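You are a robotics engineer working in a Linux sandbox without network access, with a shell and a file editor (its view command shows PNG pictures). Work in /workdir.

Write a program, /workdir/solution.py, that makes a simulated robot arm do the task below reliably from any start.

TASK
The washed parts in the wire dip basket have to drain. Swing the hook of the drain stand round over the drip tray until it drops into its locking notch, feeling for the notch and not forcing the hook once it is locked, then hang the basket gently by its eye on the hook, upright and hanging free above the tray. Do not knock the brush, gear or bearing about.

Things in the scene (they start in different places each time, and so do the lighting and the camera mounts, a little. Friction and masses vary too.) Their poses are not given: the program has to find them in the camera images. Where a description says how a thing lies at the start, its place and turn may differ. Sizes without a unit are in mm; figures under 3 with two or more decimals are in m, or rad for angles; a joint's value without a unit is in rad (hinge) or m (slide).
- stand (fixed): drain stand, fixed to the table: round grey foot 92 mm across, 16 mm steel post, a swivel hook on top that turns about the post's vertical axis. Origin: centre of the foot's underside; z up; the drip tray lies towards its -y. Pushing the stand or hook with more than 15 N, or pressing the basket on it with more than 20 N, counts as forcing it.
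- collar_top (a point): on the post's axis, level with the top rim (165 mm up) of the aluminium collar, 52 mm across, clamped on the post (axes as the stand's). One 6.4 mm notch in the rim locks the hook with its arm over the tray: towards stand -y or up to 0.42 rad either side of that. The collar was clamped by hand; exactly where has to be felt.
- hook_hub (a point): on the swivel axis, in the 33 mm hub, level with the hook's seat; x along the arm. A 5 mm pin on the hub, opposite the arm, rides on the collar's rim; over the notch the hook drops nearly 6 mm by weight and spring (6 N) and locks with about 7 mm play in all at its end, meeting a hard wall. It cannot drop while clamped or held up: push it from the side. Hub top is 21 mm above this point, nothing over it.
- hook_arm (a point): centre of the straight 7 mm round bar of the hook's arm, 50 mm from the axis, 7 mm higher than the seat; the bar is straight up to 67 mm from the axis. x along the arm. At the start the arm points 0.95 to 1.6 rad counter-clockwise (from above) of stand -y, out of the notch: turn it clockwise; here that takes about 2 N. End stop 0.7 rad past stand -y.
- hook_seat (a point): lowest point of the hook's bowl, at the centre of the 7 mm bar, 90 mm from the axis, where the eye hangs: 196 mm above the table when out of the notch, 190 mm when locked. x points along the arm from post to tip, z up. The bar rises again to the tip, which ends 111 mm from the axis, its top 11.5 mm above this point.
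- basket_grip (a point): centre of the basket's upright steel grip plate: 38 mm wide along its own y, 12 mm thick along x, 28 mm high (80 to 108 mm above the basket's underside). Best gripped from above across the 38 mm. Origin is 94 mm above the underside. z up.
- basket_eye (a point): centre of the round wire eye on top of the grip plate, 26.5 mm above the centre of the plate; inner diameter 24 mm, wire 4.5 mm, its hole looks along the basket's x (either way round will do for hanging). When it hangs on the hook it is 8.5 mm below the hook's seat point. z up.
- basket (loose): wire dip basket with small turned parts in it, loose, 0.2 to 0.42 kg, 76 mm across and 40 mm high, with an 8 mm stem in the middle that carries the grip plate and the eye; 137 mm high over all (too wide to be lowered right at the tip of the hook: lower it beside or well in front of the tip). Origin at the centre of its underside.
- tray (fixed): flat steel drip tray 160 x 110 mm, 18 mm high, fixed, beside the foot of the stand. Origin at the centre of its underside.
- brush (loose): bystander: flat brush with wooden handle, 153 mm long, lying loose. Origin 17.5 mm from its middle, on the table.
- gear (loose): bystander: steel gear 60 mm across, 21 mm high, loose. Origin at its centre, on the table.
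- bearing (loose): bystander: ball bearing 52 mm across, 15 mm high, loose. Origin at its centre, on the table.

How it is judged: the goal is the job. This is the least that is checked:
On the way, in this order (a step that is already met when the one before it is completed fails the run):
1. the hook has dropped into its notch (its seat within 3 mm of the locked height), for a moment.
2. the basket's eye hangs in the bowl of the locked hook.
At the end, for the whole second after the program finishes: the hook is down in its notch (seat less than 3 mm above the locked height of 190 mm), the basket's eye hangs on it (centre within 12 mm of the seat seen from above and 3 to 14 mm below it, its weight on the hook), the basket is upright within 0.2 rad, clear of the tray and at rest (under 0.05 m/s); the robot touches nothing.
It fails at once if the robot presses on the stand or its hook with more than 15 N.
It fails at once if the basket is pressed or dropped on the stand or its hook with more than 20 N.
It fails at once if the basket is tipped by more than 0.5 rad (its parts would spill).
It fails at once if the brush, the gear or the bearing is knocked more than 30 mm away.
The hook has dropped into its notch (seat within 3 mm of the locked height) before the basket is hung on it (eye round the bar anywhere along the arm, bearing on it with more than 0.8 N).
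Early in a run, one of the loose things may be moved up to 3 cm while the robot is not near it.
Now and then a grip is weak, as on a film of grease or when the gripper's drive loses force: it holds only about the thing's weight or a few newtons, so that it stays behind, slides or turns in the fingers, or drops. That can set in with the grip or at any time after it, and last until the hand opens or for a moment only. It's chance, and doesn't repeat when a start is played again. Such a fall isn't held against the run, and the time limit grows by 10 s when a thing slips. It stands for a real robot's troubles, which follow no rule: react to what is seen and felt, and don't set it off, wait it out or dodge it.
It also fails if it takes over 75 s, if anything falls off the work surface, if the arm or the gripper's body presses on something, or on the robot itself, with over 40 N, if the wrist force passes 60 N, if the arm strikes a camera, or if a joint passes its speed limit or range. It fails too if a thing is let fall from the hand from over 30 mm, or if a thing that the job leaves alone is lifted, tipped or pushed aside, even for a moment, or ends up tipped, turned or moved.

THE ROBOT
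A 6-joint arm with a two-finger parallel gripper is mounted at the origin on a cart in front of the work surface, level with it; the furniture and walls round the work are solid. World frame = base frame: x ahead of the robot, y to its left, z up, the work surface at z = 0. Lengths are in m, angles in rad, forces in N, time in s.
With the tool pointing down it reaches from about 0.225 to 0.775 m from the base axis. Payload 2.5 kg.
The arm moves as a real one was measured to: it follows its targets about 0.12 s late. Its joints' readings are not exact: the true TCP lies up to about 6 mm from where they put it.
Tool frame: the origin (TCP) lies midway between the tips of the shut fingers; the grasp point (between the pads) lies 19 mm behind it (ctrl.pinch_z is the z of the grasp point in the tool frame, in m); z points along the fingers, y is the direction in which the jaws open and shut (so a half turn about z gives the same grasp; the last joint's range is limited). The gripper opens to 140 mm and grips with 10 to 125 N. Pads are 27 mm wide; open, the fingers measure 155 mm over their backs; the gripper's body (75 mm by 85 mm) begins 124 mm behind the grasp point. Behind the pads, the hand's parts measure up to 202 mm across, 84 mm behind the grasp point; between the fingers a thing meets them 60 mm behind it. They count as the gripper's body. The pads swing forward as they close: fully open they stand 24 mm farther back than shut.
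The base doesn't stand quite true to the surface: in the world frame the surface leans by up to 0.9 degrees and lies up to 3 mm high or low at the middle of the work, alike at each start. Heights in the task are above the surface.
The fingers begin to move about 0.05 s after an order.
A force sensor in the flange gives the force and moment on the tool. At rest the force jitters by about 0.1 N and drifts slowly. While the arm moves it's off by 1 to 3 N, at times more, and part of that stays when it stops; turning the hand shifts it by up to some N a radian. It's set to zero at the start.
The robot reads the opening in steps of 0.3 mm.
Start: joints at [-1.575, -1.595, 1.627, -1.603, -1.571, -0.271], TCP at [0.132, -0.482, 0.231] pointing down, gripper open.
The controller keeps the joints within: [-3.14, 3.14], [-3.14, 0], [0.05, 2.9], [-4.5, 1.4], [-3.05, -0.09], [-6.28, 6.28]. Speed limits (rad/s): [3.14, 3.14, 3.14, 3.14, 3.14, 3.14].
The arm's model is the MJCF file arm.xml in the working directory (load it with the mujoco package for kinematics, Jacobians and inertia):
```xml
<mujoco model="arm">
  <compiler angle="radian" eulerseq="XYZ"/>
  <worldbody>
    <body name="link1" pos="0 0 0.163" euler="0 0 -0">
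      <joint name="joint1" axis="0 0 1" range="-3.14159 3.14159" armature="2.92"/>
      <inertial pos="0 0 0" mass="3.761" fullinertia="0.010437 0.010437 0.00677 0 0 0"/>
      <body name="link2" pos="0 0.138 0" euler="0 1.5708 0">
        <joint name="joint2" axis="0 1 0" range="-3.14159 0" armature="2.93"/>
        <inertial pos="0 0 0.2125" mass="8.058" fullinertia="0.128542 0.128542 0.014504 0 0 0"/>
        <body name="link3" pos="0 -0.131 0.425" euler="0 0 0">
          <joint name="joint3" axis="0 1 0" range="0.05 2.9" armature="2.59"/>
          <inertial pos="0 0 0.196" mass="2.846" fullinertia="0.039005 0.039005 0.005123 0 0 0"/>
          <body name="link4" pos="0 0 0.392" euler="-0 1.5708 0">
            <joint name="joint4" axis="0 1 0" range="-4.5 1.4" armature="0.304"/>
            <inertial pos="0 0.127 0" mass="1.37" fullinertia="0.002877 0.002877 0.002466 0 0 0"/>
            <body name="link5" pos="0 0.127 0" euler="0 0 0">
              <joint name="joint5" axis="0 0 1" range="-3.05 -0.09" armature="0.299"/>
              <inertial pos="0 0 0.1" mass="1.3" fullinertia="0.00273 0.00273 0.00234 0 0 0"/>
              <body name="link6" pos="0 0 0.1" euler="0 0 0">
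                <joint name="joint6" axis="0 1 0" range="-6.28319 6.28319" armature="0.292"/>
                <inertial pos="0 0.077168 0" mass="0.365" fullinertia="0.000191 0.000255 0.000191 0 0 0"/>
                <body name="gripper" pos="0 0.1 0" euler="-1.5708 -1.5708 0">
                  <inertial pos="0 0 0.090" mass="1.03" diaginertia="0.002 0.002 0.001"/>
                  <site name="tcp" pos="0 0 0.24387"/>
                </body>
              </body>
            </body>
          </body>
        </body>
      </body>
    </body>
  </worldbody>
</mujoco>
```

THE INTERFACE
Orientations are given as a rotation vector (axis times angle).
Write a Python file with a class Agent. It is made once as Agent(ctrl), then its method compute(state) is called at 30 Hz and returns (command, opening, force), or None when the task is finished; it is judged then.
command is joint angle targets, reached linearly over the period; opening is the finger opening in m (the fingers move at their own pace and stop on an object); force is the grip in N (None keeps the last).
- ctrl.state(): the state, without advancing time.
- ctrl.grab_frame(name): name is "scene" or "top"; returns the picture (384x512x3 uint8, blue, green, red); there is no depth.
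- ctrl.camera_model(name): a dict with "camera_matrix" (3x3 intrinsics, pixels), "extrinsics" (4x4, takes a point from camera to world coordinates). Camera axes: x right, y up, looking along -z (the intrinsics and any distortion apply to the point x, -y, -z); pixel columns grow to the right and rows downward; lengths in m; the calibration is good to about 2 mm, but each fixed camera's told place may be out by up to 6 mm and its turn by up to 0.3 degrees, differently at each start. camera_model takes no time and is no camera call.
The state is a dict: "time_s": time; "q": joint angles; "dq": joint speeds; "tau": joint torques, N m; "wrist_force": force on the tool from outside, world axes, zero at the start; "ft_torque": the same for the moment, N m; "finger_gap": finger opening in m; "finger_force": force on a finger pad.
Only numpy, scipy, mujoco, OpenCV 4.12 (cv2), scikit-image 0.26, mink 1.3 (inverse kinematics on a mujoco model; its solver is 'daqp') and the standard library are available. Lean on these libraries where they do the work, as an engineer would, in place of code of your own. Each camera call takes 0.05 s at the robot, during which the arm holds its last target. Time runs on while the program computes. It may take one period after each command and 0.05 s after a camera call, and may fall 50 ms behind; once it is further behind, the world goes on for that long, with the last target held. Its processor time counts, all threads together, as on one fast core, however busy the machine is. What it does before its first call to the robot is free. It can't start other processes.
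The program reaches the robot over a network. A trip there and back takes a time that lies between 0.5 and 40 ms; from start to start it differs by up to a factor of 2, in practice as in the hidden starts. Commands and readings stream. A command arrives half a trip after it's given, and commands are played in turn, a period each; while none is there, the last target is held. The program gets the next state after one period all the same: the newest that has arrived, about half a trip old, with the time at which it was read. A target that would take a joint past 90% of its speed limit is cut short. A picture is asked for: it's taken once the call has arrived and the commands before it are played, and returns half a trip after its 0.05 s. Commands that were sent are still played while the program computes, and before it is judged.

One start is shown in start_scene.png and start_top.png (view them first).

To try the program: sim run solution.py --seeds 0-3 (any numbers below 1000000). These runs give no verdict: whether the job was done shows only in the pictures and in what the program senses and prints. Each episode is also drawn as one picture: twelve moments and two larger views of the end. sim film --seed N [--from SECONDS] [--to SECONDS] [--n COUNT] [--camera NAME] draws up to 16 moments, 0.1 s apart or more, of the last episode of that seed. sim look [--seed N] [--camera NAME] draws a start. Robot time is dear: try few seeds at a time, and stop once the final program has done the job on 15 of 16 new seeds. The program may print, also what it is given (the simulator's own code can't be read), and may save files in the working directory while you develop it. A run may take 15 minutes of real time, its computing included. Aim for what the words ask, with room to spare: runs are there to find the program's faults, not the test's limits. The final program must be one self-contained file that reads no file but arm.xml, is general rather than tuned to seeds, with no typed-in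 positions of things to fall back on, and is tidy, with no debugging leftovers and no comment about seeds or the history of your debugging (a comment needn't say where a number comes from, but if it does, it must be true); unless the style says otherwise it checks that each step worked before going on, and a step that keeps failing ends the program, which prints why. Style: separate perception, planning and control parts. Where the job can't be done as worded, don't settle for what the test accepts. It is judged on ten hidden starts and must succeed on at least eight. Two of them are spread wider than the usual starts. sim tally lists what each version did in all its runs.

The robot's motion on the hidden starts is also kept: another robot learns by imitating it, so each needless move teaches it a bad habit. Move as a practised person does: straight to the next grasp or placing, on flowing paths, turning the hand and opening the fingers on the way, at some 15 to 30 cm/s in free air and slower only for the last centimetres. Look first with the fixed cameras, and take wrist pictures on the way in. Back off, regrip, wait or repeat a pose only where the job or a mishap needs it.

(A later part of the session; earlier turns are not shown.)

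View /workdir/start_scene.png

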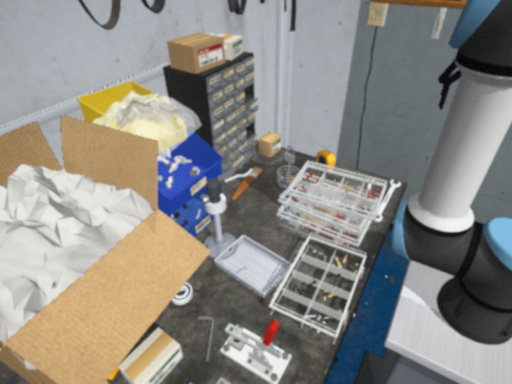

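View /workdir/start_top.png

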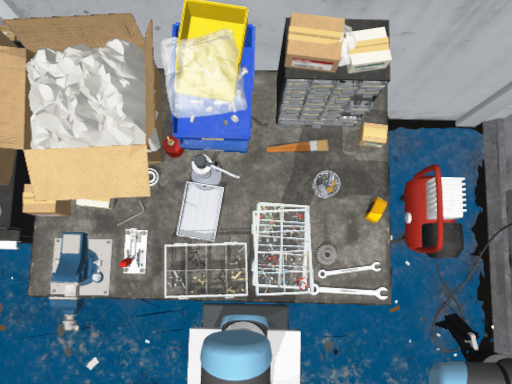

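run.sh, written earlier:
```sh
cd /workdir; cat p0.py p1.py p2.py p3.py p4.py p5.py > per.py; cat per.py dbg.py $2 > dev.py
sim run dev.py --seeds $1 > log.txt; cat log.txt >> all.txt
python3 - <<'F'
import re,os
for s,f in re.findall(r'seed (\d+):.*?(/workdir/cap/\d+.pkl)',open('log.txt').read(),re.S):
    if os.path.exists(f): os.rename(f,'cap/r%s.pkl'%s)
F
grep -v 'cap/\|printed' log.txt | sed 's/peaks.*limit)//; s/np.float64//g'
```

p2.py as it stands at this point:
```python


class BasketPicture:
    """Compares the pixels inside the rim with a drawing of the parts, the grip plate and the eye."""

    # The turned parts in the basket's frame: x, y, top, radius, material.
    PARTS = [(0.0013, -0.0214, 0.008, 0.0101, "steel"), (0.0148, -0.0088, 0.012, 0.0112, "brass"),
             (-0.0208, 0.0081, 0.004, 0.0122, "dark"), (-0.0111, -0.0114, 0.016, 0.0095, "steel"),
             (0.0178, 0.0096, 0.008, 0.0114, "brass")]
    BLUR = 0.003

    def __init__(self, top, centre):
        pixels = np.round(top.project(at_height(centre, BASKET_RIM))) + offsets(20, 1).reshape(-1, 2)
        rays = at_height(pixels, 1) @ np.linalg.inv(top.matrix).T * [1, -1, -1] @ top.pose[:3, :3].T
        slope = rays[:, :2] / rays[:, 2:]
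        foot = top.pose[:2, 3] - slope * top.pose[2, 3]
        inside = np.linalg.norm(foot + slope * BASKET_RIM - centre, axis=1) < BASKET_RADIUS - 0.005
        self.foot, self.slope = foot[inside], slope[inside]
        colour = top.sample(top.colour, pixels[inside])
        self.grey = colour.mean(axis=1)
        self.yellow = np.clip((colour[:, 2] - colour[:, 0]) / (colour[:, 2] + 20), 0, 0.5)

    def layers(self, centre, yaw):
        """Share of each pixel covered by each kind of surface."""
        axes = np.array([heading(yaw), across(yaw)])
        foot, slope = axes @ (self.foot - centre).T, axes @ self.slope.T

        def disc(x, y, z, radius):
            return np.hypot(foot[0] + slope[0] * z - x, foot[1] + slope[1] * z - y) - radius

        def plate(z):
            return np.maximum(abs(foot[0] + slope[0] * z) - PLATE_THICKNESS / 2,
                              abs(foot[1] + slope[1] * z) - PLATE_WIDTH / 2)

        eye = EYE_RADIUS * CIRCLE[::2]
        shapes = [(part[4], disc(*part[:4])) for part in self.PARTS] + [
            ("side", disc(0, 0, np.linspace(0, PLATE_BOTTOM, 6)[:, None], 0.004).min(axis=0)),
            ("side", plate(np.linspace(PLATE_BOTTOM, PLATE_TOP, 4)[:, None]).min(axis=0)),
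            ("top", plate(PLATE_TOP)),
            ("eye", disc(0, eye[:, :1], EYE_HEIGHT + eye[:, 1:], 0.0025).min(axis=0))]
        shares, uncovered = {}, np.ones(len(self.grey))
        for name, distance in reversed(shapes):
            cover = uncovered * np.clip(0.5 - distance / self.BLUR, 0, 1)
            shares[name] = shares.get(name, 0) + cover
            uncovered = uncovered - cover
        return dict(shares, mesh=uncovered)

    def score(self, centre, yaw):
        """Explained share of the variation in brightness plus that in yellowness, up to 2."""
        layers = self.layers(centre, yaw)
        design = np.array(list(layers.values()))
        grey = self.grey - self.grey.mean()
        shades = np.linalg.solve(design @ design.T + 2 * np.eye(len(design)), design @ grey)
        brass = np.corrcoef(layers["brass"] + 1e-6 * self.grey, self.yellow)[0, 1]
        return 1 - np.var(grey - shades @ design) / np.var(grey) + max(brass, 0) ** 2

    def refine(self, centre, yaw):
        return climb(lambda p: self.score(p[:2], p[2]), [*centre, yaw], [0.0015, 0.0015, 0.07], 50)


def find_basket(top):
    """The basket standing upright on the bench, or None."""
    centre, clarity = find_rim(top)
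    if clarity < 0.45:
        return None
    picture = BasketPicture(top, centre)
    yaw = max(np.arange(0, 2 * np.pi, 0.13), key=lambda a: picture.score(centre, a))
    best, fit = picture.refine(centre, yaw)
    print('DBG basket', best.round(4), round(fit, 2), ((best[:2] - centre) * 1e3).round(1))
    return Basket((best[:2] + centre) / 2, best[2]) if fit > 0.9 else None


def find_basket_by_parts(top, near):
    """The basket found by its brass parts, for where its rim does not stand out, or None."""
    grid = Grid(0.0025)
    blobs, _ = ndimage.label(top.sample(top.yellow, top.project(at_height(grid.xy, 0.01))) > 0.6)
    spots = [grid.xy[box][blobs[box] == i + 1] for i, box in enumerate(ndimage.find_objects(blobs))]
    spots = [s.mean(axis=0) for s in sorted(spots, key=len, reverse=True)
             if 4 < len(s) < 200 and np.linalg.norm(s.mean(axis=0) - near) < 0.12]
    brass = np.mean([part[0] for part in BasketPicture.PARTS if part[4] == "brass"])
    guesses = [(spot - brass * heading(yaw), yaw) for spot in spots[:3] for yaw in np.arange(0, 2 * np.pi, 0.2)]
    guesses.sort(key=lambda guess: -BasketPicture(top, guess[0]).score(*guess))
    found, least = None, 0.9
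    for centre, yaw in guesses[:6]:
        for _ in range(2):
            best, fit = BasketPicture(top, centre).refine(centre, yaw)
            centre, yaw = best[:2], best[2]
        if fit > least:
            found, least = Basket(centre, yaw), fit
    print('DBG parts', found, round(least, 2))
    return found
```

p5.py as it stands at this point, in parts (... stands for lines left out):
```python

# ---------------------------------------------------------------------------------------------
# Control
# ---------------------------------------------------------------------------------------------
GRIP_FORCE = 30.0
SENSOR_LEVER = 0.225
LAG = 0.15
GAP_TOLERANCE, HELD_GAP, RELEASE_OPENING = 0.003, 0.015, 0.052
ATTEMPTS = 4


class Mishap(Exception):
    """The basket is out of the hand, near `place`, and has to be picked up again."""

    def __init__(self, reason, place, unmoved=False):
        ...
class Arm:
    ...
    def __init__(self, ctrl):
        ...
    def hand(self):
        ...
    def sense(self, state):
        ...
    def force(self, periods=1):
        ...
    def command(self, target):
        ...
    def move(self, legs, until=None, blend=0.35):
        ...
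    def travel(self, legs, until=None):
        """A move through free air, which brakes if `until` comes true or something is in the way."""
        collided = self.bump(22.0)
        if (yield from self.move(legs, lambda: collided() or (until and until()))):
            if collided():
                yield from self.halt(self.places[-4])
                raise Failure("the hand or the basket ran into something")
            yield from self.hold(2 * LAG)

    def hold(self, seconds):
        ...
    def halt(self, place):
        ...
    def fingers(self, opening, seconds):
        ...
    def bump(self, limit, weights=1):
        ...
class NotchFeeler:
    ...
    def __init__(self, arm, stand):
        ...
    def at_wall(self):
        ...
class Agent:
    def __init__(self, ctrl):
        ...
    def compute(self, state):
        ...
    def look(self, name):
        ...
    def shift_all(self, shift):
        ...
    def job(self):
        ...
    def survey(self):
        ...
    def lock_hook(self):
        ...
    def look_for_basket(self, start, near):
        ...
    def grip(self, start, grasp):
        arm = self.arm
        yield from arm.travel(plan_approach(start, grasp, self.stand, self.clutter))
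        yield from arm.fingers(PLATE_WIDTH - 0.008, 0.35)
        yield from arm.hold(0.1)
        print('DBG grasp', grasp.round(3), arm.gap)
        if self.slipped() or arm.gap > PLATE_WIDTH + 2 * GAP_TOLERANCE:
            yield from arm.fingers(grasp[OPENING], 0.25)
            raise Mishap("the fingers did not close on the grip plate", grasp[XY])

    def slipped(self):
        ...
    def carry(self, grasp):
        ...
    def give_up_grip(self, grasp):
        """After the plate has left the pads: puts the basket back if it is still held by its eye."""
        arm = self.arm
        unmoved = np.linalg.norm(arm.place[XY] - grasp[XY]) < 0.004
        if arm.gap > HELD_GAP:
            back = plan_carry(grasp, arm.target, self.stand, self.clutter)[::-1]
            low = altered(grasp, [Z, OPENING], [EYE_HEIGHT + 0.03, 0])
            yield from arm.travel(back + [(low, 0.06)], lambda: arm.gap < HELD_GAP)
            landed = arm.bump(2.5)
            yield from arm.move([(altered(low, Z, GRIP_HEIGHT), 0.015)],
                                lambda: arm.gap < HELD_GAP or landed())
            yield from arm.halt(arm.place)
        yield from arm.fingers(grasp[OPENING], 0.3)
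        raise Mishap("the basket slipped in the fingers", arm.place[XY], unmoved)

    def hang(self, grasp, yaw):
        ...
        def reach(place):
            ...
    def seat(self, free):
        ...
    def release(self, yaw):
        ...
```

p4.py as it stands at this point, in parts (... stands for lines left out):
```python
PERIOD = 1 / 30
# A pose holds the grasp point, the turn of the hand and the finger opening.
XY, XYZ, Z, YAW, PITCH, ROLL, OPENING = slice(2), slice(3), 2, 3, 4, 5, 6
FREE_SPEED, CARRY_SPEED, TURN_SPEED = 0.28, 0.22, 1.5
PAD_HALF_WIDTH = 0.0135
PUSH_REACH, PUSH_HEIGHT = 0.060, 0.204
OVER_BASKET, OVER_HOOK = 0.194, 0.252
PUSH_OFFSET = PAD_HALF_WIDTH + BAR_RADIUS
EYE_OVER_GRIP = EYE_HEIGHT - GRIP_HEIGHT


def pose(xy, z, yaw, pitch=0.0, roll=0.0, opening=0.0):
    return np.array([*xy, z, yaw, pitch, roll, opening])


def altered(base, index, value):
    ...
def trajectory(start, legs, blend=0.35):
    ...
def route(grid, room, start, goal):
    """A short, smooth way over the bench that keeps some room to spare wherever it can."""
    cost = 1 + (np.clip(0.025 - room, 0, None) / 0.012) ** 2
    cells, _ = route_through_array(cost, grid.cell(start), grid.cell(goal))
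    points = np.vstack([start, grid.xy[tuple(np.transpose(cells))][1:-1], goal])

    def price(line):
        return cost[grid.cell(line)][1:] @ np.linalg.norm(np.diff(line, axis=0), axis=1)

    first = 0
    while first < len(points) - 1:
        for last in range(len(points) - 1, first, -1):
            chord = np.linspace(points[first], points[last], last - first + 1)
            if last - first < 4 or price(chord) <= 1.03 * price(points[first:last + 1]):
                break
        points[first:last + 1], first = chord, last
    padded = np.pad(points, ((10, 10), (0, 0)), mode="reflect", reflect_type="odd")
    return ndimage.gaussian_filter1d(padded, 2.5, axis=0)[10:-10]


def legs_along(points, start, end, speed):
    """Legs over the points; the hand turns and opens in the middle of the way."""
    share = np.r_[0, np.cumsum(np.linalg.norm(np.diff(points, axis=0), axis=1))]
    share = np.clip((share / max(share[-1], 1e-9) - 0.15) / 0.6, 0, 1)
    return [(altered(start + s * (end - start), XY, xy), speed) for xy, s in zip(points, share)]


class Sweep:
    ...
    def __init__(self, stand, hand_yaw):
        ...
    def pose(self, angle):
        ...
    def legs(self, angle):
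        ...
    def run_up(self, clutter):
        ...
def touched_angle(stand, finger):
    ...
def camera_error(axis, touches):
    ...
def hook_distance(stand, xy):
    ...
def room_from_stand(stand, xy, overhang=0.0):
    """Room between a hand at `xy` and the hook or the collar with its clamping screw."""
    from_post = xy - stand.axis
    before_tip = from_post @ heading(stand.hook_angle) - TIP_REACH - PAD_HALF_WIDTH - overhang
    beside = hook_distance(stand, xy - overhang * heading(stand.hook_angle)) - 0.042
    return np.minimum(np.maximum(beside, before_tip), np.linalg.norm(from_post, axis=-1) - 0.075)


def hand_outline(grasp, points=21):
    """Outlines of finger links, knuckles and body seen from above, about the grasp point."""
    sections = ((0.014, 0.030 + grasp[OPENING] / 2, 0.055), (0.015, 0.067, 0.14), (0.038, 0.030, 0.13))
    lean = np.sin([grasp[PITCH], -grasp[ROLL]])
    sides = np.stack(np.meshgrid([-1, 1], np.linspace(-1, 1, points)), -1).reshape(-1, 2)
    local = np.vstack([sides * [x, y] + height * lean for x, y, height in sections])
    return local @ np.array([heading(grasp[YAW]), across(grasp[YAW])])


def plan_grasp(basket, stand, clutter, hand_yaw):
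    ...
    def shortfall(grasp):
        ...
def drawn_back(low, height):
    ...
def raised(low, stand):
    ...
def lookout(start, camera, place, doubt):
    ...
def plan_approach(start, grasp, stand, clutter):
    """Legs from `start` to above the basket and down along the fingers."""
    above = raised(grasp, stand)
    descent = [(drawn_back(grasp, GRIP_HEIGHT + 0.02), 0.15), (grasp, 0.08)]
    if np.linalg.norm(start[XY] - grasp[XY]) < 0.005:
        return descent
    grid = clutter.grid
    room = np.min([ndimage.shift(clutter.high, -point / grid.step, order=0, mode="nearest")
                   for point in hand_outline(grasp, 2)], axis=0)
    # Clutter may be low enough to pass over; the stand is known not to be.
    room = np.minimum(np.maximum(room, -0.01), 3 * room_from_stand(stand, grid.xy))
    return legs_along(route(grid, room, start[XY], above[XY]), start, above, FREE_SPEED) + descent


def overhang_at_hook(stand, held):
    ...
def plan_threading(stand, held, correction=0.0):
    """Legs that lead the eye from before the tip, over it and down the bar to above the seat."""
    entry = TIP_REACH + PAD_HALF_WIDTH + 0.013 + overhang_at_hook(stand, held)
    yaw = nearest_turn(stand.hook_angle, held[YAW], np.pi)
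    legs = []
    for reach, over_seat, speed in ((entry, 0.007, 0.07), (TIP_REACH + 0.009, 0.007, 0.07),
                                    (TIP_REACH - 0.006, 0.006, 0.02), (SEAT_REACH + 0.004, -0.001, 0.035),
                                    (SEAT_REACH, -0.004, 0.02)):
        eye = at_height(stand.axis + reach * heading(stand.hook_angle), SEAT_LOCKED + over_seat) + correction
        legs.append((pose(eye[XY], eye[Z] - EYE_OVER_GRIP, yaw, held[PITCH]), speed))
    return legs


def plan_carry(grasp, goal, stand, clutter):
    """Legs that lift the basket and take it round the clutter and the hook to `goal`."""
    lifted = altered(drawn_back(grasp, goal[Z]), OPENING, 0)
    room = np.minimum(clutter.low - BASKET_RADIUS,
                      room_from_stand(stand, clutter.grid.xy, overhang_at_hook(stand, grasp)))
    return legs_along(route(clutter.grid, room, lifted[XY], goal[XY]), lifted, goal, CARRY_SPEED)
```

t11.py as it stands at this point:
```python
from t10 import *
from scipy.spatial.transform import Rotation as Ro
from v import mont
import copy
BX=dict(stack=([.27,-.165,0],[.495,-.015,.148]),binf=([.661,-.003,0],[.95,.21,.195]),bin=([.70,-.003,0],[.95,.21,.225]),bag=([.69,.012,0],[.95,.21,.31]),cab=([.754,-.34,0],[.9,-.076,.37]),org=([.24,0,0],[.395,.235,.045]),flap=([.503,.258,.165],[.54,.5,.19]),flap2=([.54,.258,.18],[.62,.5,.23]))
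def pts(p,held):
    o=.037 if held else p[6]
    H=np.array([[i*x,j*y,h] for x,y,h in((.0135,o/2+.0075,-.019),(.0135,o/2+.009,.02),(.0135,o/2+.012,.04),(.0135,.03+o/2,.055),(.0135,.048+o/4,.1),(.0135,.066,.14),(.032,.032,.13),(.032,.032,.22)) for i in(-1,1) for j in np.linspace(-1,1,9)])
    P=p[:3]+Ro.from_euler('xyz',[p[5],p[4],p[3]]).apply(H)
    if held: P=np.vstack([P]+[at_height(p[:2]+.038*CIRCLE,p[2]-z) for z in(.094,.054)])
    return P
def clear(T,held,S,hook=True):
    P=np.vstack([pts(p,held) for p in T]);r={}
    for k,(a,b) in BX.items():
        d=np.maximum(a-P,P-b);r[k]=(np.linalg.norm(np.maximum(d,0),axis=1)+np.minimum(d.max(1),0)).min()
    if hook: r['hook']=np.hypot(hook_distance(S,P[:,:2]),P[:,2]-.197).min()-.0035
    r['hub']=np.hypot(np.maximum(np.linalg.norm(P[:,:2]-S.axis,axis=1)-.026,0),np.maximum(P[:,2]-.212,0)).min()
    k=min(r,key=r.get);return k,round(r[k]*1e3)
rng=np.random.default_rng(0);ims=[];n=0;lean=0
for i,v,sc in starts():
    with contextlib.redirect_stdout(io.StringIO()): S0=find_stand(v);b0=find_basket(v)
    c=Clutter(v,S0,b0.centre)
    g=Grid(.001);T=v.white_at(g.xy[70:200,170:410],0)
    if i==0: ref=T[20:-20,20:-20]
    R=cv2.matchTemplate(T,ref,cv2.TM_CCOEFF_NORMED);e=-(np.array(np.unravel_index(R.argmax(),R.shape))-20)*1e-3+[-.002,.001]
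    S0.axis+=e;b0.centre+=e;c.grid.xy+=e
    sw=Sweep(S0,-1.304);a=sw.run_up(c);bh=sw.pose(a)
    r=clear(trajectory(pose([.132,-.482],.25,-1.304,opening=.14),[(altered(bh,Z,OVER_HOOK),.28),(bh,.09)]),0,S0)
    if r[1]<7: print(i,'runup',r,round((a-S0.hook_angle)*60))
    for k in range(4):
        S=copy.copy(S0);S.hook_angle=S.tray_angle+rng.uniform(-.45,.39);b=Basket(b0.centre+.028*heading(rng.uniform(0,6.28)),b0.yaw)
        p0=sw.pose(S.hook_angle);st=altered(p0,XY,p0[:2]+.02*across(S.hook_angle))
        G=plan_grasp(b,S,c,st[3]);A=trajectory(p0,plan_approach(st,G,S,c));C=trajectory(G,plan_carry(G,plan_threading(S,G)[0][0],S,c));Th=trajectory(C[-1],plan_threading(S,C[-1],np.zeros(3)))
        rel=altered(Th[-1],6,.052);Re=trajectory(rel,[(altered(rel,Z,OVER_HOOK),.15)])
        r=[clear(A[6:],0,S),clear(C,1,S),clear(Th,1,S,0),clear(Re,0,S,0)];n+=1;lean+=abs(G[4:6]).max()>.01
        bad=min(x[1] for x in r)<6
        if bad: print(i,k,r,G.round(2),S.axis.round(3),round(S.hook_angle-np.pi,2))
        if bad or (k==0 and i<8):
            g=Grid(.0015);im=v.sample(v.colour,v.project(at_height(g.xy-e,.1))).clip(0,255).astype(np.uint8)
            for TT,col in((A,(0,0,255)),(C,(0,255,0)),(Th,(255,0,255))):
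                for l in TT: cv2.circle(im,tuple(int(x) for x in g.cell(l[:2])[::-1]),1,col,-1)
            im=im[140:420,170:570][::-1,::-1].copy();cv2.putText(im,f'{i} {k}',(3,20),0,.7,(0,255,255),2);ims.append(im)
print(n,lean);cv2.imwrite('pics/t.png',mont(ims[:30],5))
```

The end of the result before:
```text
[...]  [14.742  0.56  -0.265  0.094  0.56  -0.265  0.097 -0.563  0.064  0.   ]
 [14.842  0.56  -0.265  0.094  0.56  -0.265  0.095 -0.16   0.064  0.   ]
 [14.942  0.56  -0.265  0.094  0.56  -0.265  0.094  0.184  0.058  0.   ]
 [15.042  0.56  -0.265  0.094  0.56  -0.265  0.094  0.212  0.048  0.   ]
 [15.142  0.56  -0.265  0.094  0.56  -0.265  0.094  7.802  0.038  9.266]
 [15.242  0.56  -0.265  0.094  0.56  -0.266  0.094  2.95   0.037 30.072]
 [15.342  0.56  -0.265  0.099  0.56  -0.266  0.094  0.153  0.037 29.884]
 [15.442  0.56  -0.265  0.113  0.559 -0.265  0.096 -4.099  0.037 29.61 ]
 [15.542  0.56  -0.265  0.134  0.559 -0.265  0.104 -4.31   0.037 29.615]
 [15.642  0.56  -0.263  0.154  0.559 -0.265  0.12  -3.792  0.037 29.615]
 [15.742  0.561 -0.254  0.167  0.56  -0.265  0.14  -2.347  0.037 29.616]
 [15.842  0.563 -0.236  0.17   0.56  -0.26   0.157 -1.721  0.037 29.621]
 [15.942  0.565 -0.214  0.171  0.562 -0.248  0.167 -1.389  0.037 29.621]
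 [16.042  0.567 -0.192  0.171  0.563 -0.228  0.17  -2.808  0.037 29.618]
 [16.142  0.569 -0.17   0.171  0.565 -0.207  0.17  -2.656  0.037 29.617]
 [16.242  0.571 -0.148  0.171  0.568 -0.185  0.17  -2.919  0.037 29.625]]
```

```bash
cd /workdir; python3 - <<'E'
def rep(s,a,b):
    assert a in s,a
    return s.replace(a,b)
s=open('p2.py').read()
s=rep(s,'''def find_basket_by_parts(top, near):
    """The basket found by its brass parts, for where its rim does not stand out, or None."""
    grid = Grid(0.0025)
    blobs, _ = ndimage.label(top.sample(top.yellow, top.project(at_height(grid.xy, 0.01))) > 0.6)
''','''def find_basket_on_tray(top, stand):
    """The basket found by its brass parts, as its rim does not stand out on the tray, or None."""
    grid = Grid(0.0025)
    along, side = ((grid.xy - stand.axis) @ way(stand.tray_angle) for way in (heading, across))
    on_tray = (abs(along - TRAY_FROM_POST) < TRAY_LENGTH / 2 - 0.01) & (abs(side) < TRAY_WIDTH / 2)
    spot = grid.xy[on_tray & (top.sample(top.yellow, top.project(at_height(grid.xy, 0.01))) > 0.6)]
    if len(spot) < 5:
        return None
''')
a=s.index('    spots = [grid');b=s.index('    brass = np.mean([part')
s=s[:a]+s[b:]
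s=rep(s,'(spot - brass * heading(yaw), yaw) for spot in spots[:3] for','(spot.mean(axis=0) - brass * heading(yaw), yaw) for')
s=rep(s,'guesses[:6]','guesses[:4]')
open('p2.py','w').write(s)
s=open('p5.py').read()
s=rep(s,'find_basket_by_parts(top, near)','find_basket_on_tray(top, self.stand)')
s=rep(s,'grasp[XY]) < 0.004','grasp[XY]) < 0.006')
s=rep(s,'0.003, 0.015, 0.052','0.003, SQUEEZE + 0.0015, 0.052')
s=rep(s,'PLATE_WIDTH - 0.008, 0.35','SQUEEZE, 0.35')
s=rep(s,'[EYE_HEIGHT + 0.03, 0]','[EYE_HEIGHT + 0.03, SQUEEZE]')
open('p5.py','w').write(s)
s=open('p4.py').read()
s=rep(s,'EYE_OVER_GRIP =','SQUEEZE = PLATE_WIDTH - 0.010   # the opening that is ordered to hold the plate\nEYE_OVER_GRIP =')
s=rep(s,'yaw, held[PITCH]), speed','yaw, held[PITCH], opening=SQUEEZE), speed')
s=rep(s,'OPENING, 0)','OPENING, SQUEEZE)')
s=rep(s,'grasp[XY]) < 0.005','grasp[XY]) < 0.008')
s=rep(s,'price(chord) <= 1.03 * price(points[first:last + 1])','price(chord) <= price(points[first:last + 1]) + 0.002')
s=rep(s,'clutter.low - BASKET_RADIUS','clutter.high - BASKET_RADIUS')
open('p4.py','w').write(s)
E
cat p0.py p1.py p2.py p3.py p4.py p5.py > per.py; sed -i "s/^            for TT,col/            im[abs(c.room(c.high,g.xy))<.0008]=0,0,255;im[hook_distance(S,g.xy)<.0035]=255,255,0\n&/; s/bad=min(x\[1\] for x in r)<6/bad=r[1][1]<7 and r[1][0] in('hook','stack')/; s/k==0 and i<8/k==0 and i<3/" t11.py; python3 t11.py | cut -c1-150
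```

View /workdir/pics/t.png

```text
3 1 [('cab', 7), ('hook', 4), ('hub', 26), ('hub', 51)] [ 0.69 -0.11  0.09 -1.34  0.    0.04  0.05] [0.572 0.118] 0.39
14 2 [('binf', 9), ('hook', 5), ('hub', 26), ('hub', 51)] [ 0.7  -0.06  0.09 -0.49  0.    0.2   0.05] [0.597 0.129] 0.5
103 2 [('hook', 27), ('stack', -1), ('stack', 23), ('stack', 48)] [ 0.59 -0.2   0.09 -0.64  0.    0.    0.06] [0.577 0.112] 0.49
103 3 [('hook', 27), ('stack', 1), ('hub', 26), ('hub', 50)] [ 0.6  -0.21  0.09 -0.64  0.    0.    0.06] [0.577 0.112] 0.43
106 1 [('hook', 27), ('stack', 1), ('hub', 26), ('hub', 50)] [ 0.66 -0.18  0.09 -0.09  0.    0.    0.06] [0.602 0.094] 0.29
106 2 [('hook', 27), ('stack', 3), ('hub', 26), ('hub', 50)] [ 0.66 -0.12  0.09 -0.09  0.    0.    0.06] [0.602 0.094] 0.23
111 0 [('hook', 27), ('hook', 3), ('hub', 26), ('hub', 50)] [ 0.56 -0.21  0.09 -1.44  0.    0.    0.06] [0.575 0.107] 0.38
111 1 [('hook', 27), ('hook', 3), ('hub', 26), ('stack', 49)] [ 0.59 -0.24  0.09 -1.44  0.    0.    0.06] [0.575 0.107] 0.42
111 2 [('hook', 27), ('stack', 3), ('hub', 26), ('stack', 49)] [ 0.6  -0.19  0.09 -1.44  0.    0.    0.06] [0.575 0.107] 0.42
122 2 [('hook', 27), ('hook', 5), ('hub', 26), ('hub', 50)] [ 0.6  -0.15  0.09 -0.44  0.    0.    0.06] [0.598 0.103] 0.24
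127 3 [('binf', 11), ('stack', 0), ('stack', 19), ('hub', 48)] [ 0.61  0.02  0.09 -0.7  -0.16  0.04  0.05] [0.572 0.113] 0.52
129 0 [('hook', 27), ('hook', 4), ('hub', 26), ('hub', 50)] [ 0.58 -0.29  0.09 -2.33  0.    0.    0.06] [0.581 0.118] 0.39
130 0 [('binf', 5), ('hook', 3), ('hub', 26), ('stack', 49)] [ 0.63 -0.07  0.09 -0.26  0.    0.    0.06] [0.583 0.099] 0.33
136 0 [('hook', 27), ('stack', 4), ('hub', 26), ('hub', 50)] [ 0.6  -0.18  0.09 -2.63  0.    0.    0.06] [0.572 0.099] 0.14
136 2 [('hook', 26), ('stack', 6), ('hub', 26), ('hub', 50)] [ 0.58 -0.14  0.09 -2.63  0.    0.    0.06] [0.572 0.099] -0.07
136 3 [('hook', 27), ('stack', 4), ('hub', 26), ('hub', 51)] [ 0.59 -0.14  0.09 -2.63  0.    0.    0.06] [0.572 0.099] 0.14
25 0 [('hook', 26), ('stack', 4), ('hub', 26), ('hub', 50)] [ 0.66 -0.14  0.09 -1.86  0.    0.    0.06] [0.573 0.093] 0.03
25 2 [('hook', 26), ('stack', 4), ('hub', 26), ('hub', 50)] [ 0.66 -0.15  0.09 -1.86  0.    0.    0.06] [0.573 0.093] -0.03
25 3 [('hook', 26), ('stack', 6), ('hub', 26), ('hub', 51)] [ 0.66 -0.11  0.09 -1.86  0.    0.    0.06] [0.573 0.093] 0.02
26 3 [('hook', 27), ('hook', 4), ('hub', 26), ('hub', 51)] [ 0.65 -0.11  0.09 -1.87  0.    0.    0.06] [0.586 0.112] 0.4
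256 40
```

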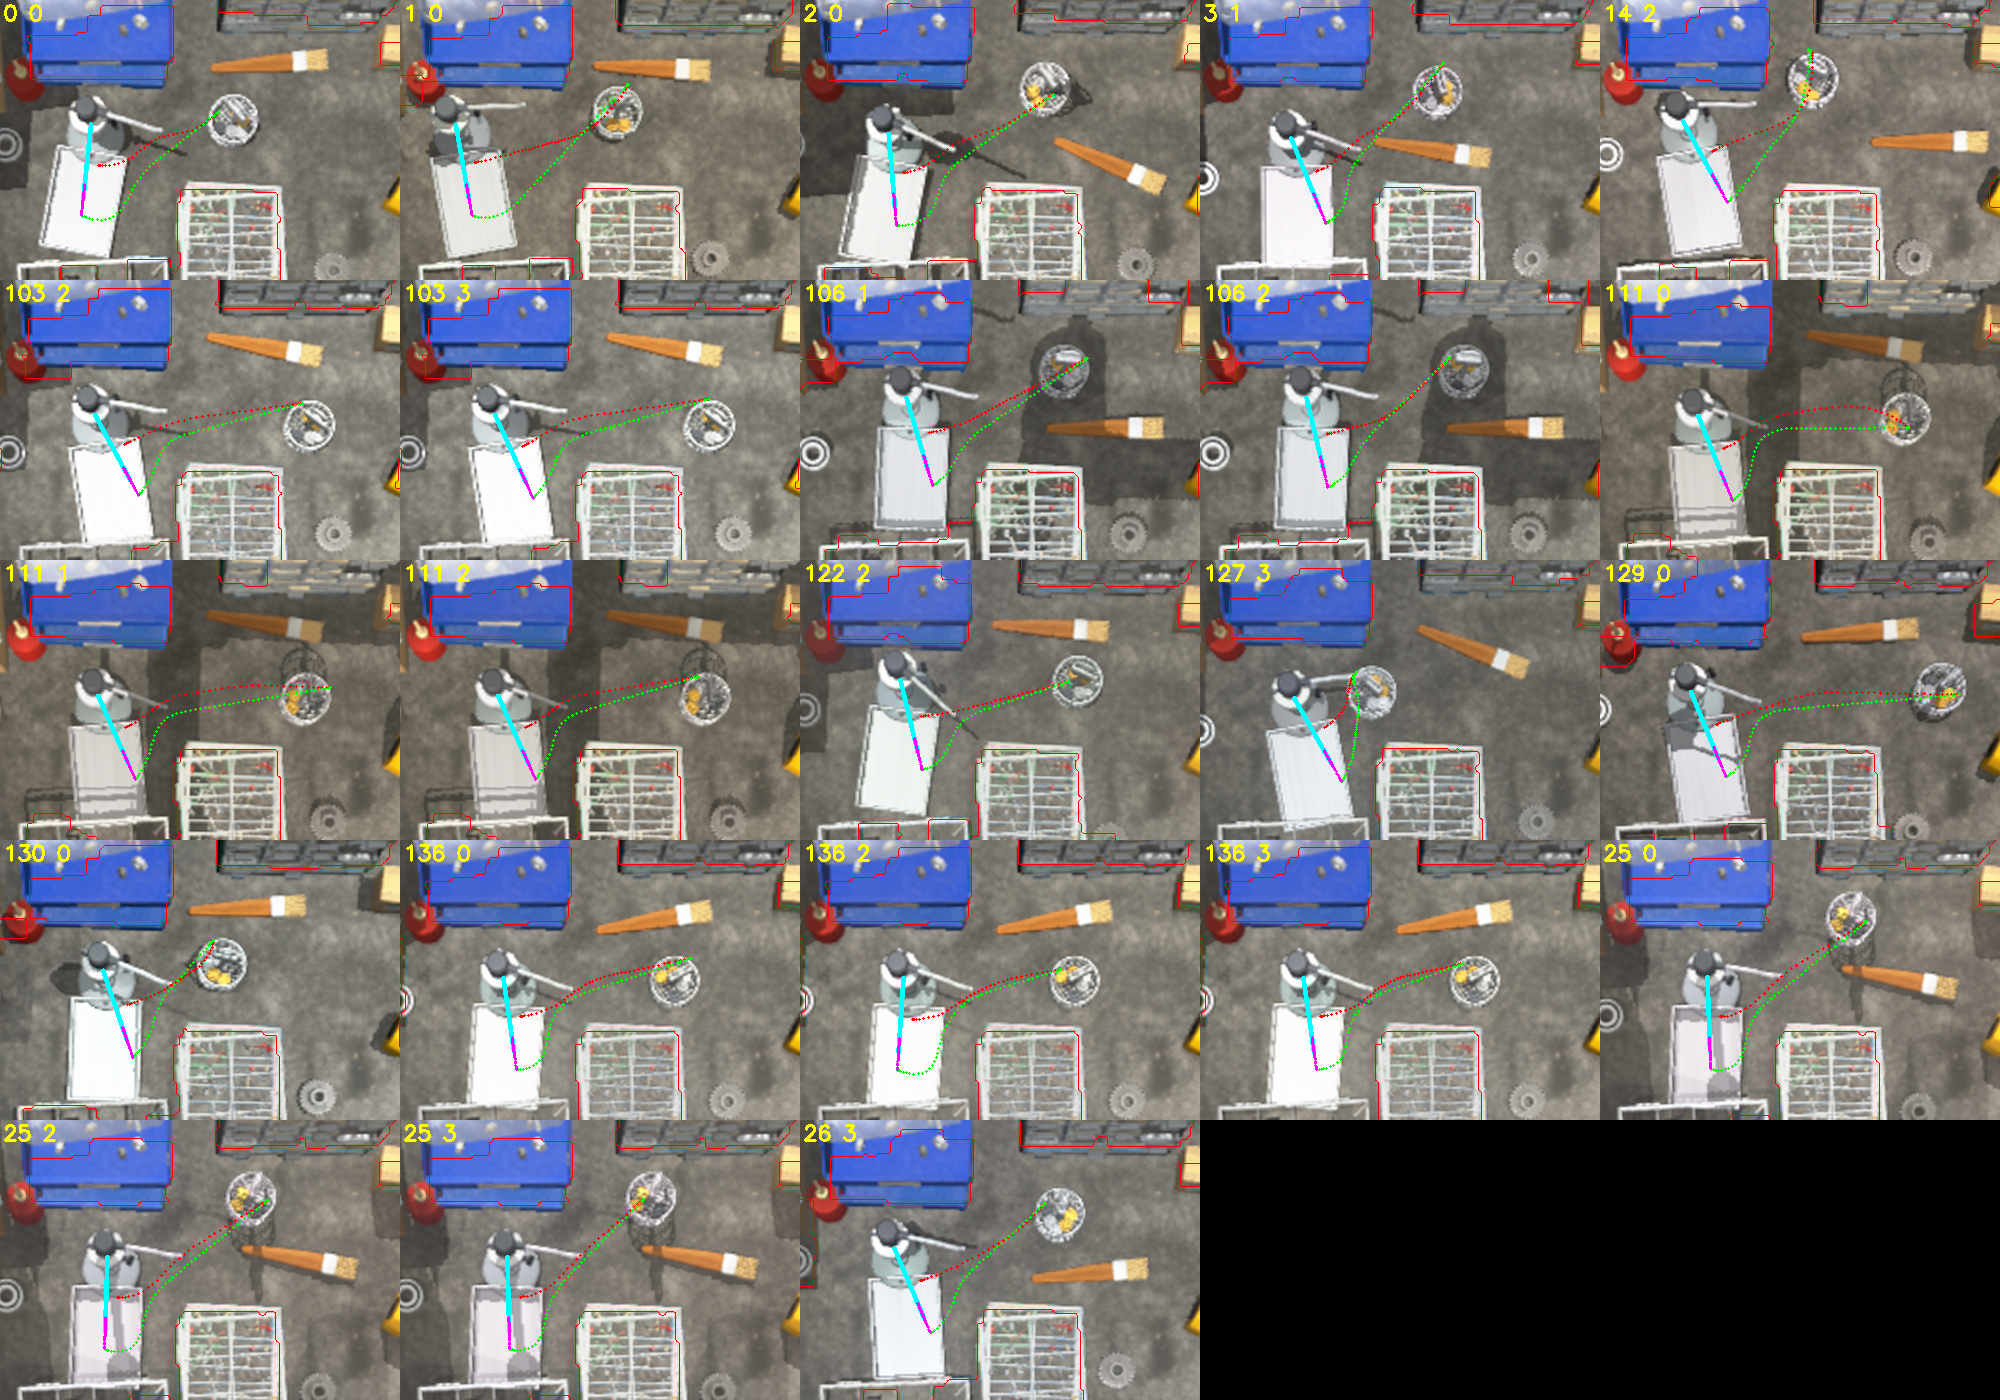

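```bash
cd /workdir; python3 - <<'E'
def rep(s,a,b):
    assert a in s,a
    return s.replace(a,b)
s=open('p4.py').read()
a=s.index('    beside = hook_distance');b=s.index('def hand_outline')
s=s[:a]+'''    beside = abs(from_post @ across(stand.hook_angle)) - 0.034
    corner = np.hypot(np.maximum(beside, 0), np.maximum(before_tip, 0))
    return np.minimum(corner + np.minimum(np.maximum(beside, before_tip), 0),
                      np.linalg.norm(from_post, axis=-1) - 0.075)


'''+s[b:]
s=rep(s,'''    return legs_along(route(clutter.grid, room, lifted[XY], goal[XY]), lifted, goal, CARRY_SPEED)
''','''    points = route(clutter.grid, room, lifted[XY], goal[XY])
    speeds = np.interp(clutter.room(room, points), [0.005, 0.018], [0.08, CARRY_SPEED])
    return legs_along(points, lifted, goal, np.r_[CARRY_SPEED, speeds[1:]])
''')
s=rep(s,'start, end, speed):','start, end, speeds):')
s=rep(s,'''    return [(altered(start + s * (end - start), XY, xy), speed) for xy, s in zip(points, share)]''','''    return [(altered(start + s * (end - start), XY, xy), speed)
            for xy, s, speed in zip(points, share, np.broadcast_to(speeds, len(points)))]''')
s=rep(s,'padded, 2.5,','padded, 1.8,')
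open('p4.py','w').write(s)
E
sed -i 's/self.bump(22.0)/self.bump(28.0)/' p5.py
cat p0.py p1.py p2.py p3.py p4.py p5.py > per.py; sed -i "s/bad=r\[1\]\[1\]<7 and r\[1\]\[0\] in('hook','stack')/bad=min(r[0][1],r[1][1])<5/; s/stack=(\[.27,-.165,0\],\[.495,-.015,.148\])/stack=([.27,-.165,0],[.495,-.024,.148]),stack2=([.27,-.165,0],[.48,-.014,.1])/" t11.py; python3 t11.py | cut -c1-150
bash run.sh 25,103,111,125 | grep -v 'DBG [sS]tand\|gaps\|DBG hook\|DBG rim'; (echo "MODE='tray'"; cat inj.py) > i.py; bash run.sh 20 i.py | grep -v 'DBG [sS]tand\|gaps\|DBG hook\|shift'; python3 a.py 25 20 111
```

View /workdir/pics/t.png

```text
1 2 [('binf', 3), ('binf', 10), ('hub', 26), ('hub', 50)] [ 0.65 -0.07  0.09  0.1   0.    0.    0.06] [0.591 0.17 ] 0.44
3 1 [('cab', 7), ('hook', 4), ('hub', 26), ('hub', 51)] [ 0.69 -0.11  0.09 -1.34  0.    0.04  0.05] [0.572 0.118] 0.39
13 2 [('hook', 26), ('flap', 1), ('flap2', -5), ('flap2', -3)] [ 0.54 -0.31  0.09 -1.43  0.    0.    0.06] [0.599 0.174] -0.55
103 2 [('hook', 27), ('hook', 3), ('stack2', 22), ('hub', 51)] [ 0.59 -0.2   0.09 -0.64  0.    0.    0.06] [0.577 0.112] 0.49
103 3 [('hook', 27), ('hook', 3), ('hub', 26), ('hub', 50)] [ 0.6  -0.21  0.09 -0.64  0.    0.    0.06] [0.577 0.112] 0.43
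106 1 [('hook', 26), ('hook', 3), ('hub', 26), ('hub', 50)] [ 0.66 -0.18  0.09 -0.09  0.    0.    0.06] [0.602 0.094] 0.29
111 0 [('hook', 27), ('hook', 3), ('hub', 26), ('hub', 50)] [ 0.56 -0.21  0.09 -1.44  0.    0.    0.06] [0.575 0.107] 0.38
111 1 [('hook', 27), ('hook', 3), ('hub', 26), ('hub', 51)] [ 0.59 -0.24  0.09 -1.44  0.    0.    0.06] [0.575 0.107] 0.42
111 2 [('hook', 27), ('hook', 3), ('hub', 26), ('hub', 50)] [ 0.6  -0.19  0.09 -1.44  0.    0.    0.06] [0.575 0.107] 0.42
118 0 [('hook', 26), ('flap', 2), ('flap2', -3), ('flap2', -5)] [ 0.59 -0.07  0.09 -0.86  0.    0.    0.06] [0.603 0.18 ] -0.42
125 2 [('cab', 1), ('cab', 0), ('hub', 26), ('hub', 45)] [ 0.72 -0.14  0.09 -2.43  0.32  0.2   0.05] [0.599 0.141] -0.12
127 0 [('binf', 4), ('binf', 3), ('hub', 26), ('hub', 46)] [ 0.62  0.01  0.09 -0.7  -0.24  0.2   0.05] [0.572 0.113] 0.25
127 2 [('binf', 1), ('binf', 1), ('hub', 26), ('hub', 45)] [ 0.62 -0.01  0.09 -0.7  -0.32  0.2   0.05] [0.572 0.113] 0.07
127 3 [('binf', 11), ('hook', 1), ('stack2', 18), ('hub', 48)] [ 0.61  0.02  0.09 -0.7  -0.16  0.04  0.05] [0.572 0.113] 0.52
130 0 [('binf', 5), ('hook', 3), ('hub', 26), ('hub', 50)] [ 0.63 -0.07  0.09 -0.26  0.    0.    0.06] [0.583 0.099] 0.33
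26 3 [('hook', 27), ('hook', 4), ('hub', 26), ('hub', 51)] [ 0.65 -0.11  0.09 -1.87  0.    0.    0.06] [0.586 0.112] 0.4
256 40
seed 25: ran (14.42 s, 0.39 s of it while the program computed)
  : {'wrist_N': 9.45, 'joint_speed': 0.32}
    DBG lock True [-0.39 -0.39  1.87]
    DBG shift [ 4.1 -2.8]
    DBG basket [ 0.6969 -0.1478  1.2679] 1.41 [0.2 0.7]
    DBG grasp [ 0.697 -0.148  0.094 -1.874  0.08   0.2    0.054] 0.040279999999999996
    Stopped: the hand or the basket ran into something.
seed 103: ran (23.82 s, 0.41 s of it while the program computed)
  : {'wrist_N': 5.2, 'joint_speed': 0.43}
    DBG lock True [0.25 0.12 2.62]
    DBG shift [  0.2 -13.4]
    DBG basket [ 0.5626 -0.2336  5.6391] 1.46 [ 0.6 -0.4]
    DBG grasp [ 0.562 -0.233  0.094 -0.644  0.     0.     0.064] 0.0371
    Mishap: the basket slipped in the fingers.
    DBG basket [ 0.565  -0.2299  5.631 ] 1.44 [ 0.5 -0.3]
    DBG grasp [ 0.565 -0.23   0.094 -0.652  0.     0.     0.064] 0.0371
    DBG sag [-4. -1.] 1.16
    DBG seat True -10.8
    DBG sag [0. 3.] 1.32
    The hook is locked and the basket hangs on it.
seed 111: ran (20.21 s, 0.37 s of it while the program computed)
  : {'wrist_N': 5.13, 'joint_speed': 0.32}
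    DBG lock True [-0.33 -0.3   1.8 ]
    DBG shift [-0.6  3. ]
    DBG basket [ 0.5547 -0.2054  1.5891] 1.36 [0.1 0.1]
    DBG grasp [ 0.555 -0.205  0.094 -1.553  0.     0.     0.064] 0.0371
    DBG sag [2. 2.] 0.88
    DBG seat True -10.9
    DBG sag [0. 4.] 0.93
    The hook is locked and the basket hangs on it.
seed 125: ran (20.27 s, 0.41 s of it while the program computed)
  : {'wrist_N': 4.41, 'joint_speed': 0.4}
    DBG lock True [-0.24 -0.24  2.01]
    DBG shift [ 3.1 -3.4]
    DBG basket [ 0.6589 -0.1462  0.6941] 1.33 [ 0.5 -0.5]
    DBG grasp [ 0.659 -0.146  0.094 -2.447  0.     0.     0.064] 0.0371
    DBG sag [-4. -4.] 0.96
    DBG seat True -12.2
    DBG sag [-2.  2.] 1.11
    The hook is locked and the basket hangs on it.
seed 25 drawn, picture: /workdir/pics/film_86_25.png
seed 103 drawn, picture: /workdir/pics/film_86_103.png
seed 111 drawn, picture: /workdir/pics/film_86_111.png
seed 125 drawn, picture: /workdir/pics/film_86_125.png
4 run
seed 20: ran (17.48 s, 0.56 s of it while the program computed)
  : {'wrist_N': 4.68, 'joint_speed': 0.33}
    DBG rim [0.7  0.32 0.3 ]
    DBG lock True [0.03 0.07 1.93]
    DBG rim [0.68 0.35 0.23]
    DBG basket [ 0.6074 -0.1645  0.7421] 1.43 [ 0.4 -0.2]
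    DBG grasp [ 0.607 -0.164  0.094 -2.399  0.     0.     0.064] 0.0371
    DBG sag [-2. -3.] 1.08
    INJECT 13.1667
    DBG retry True 0.1330078088533218 [ 0.28044447 -2.37160059  2.61878947] [ 0.00039564 -0.00334577  0.00369449]
    Mishap: the basket slipped in the fingers.
    DBG rim [0.21 0.35 0.16]
    DBG parts Basket(centre=array([0.47923908, 0.11133565]), yaw=(3.091042195367278)) 1.2
    Stopped: the basket stands under the hook, where the hand cannot reach it.
seed 20 drawn, picture: /workdir/pics/film_87_20.png
1 run
```

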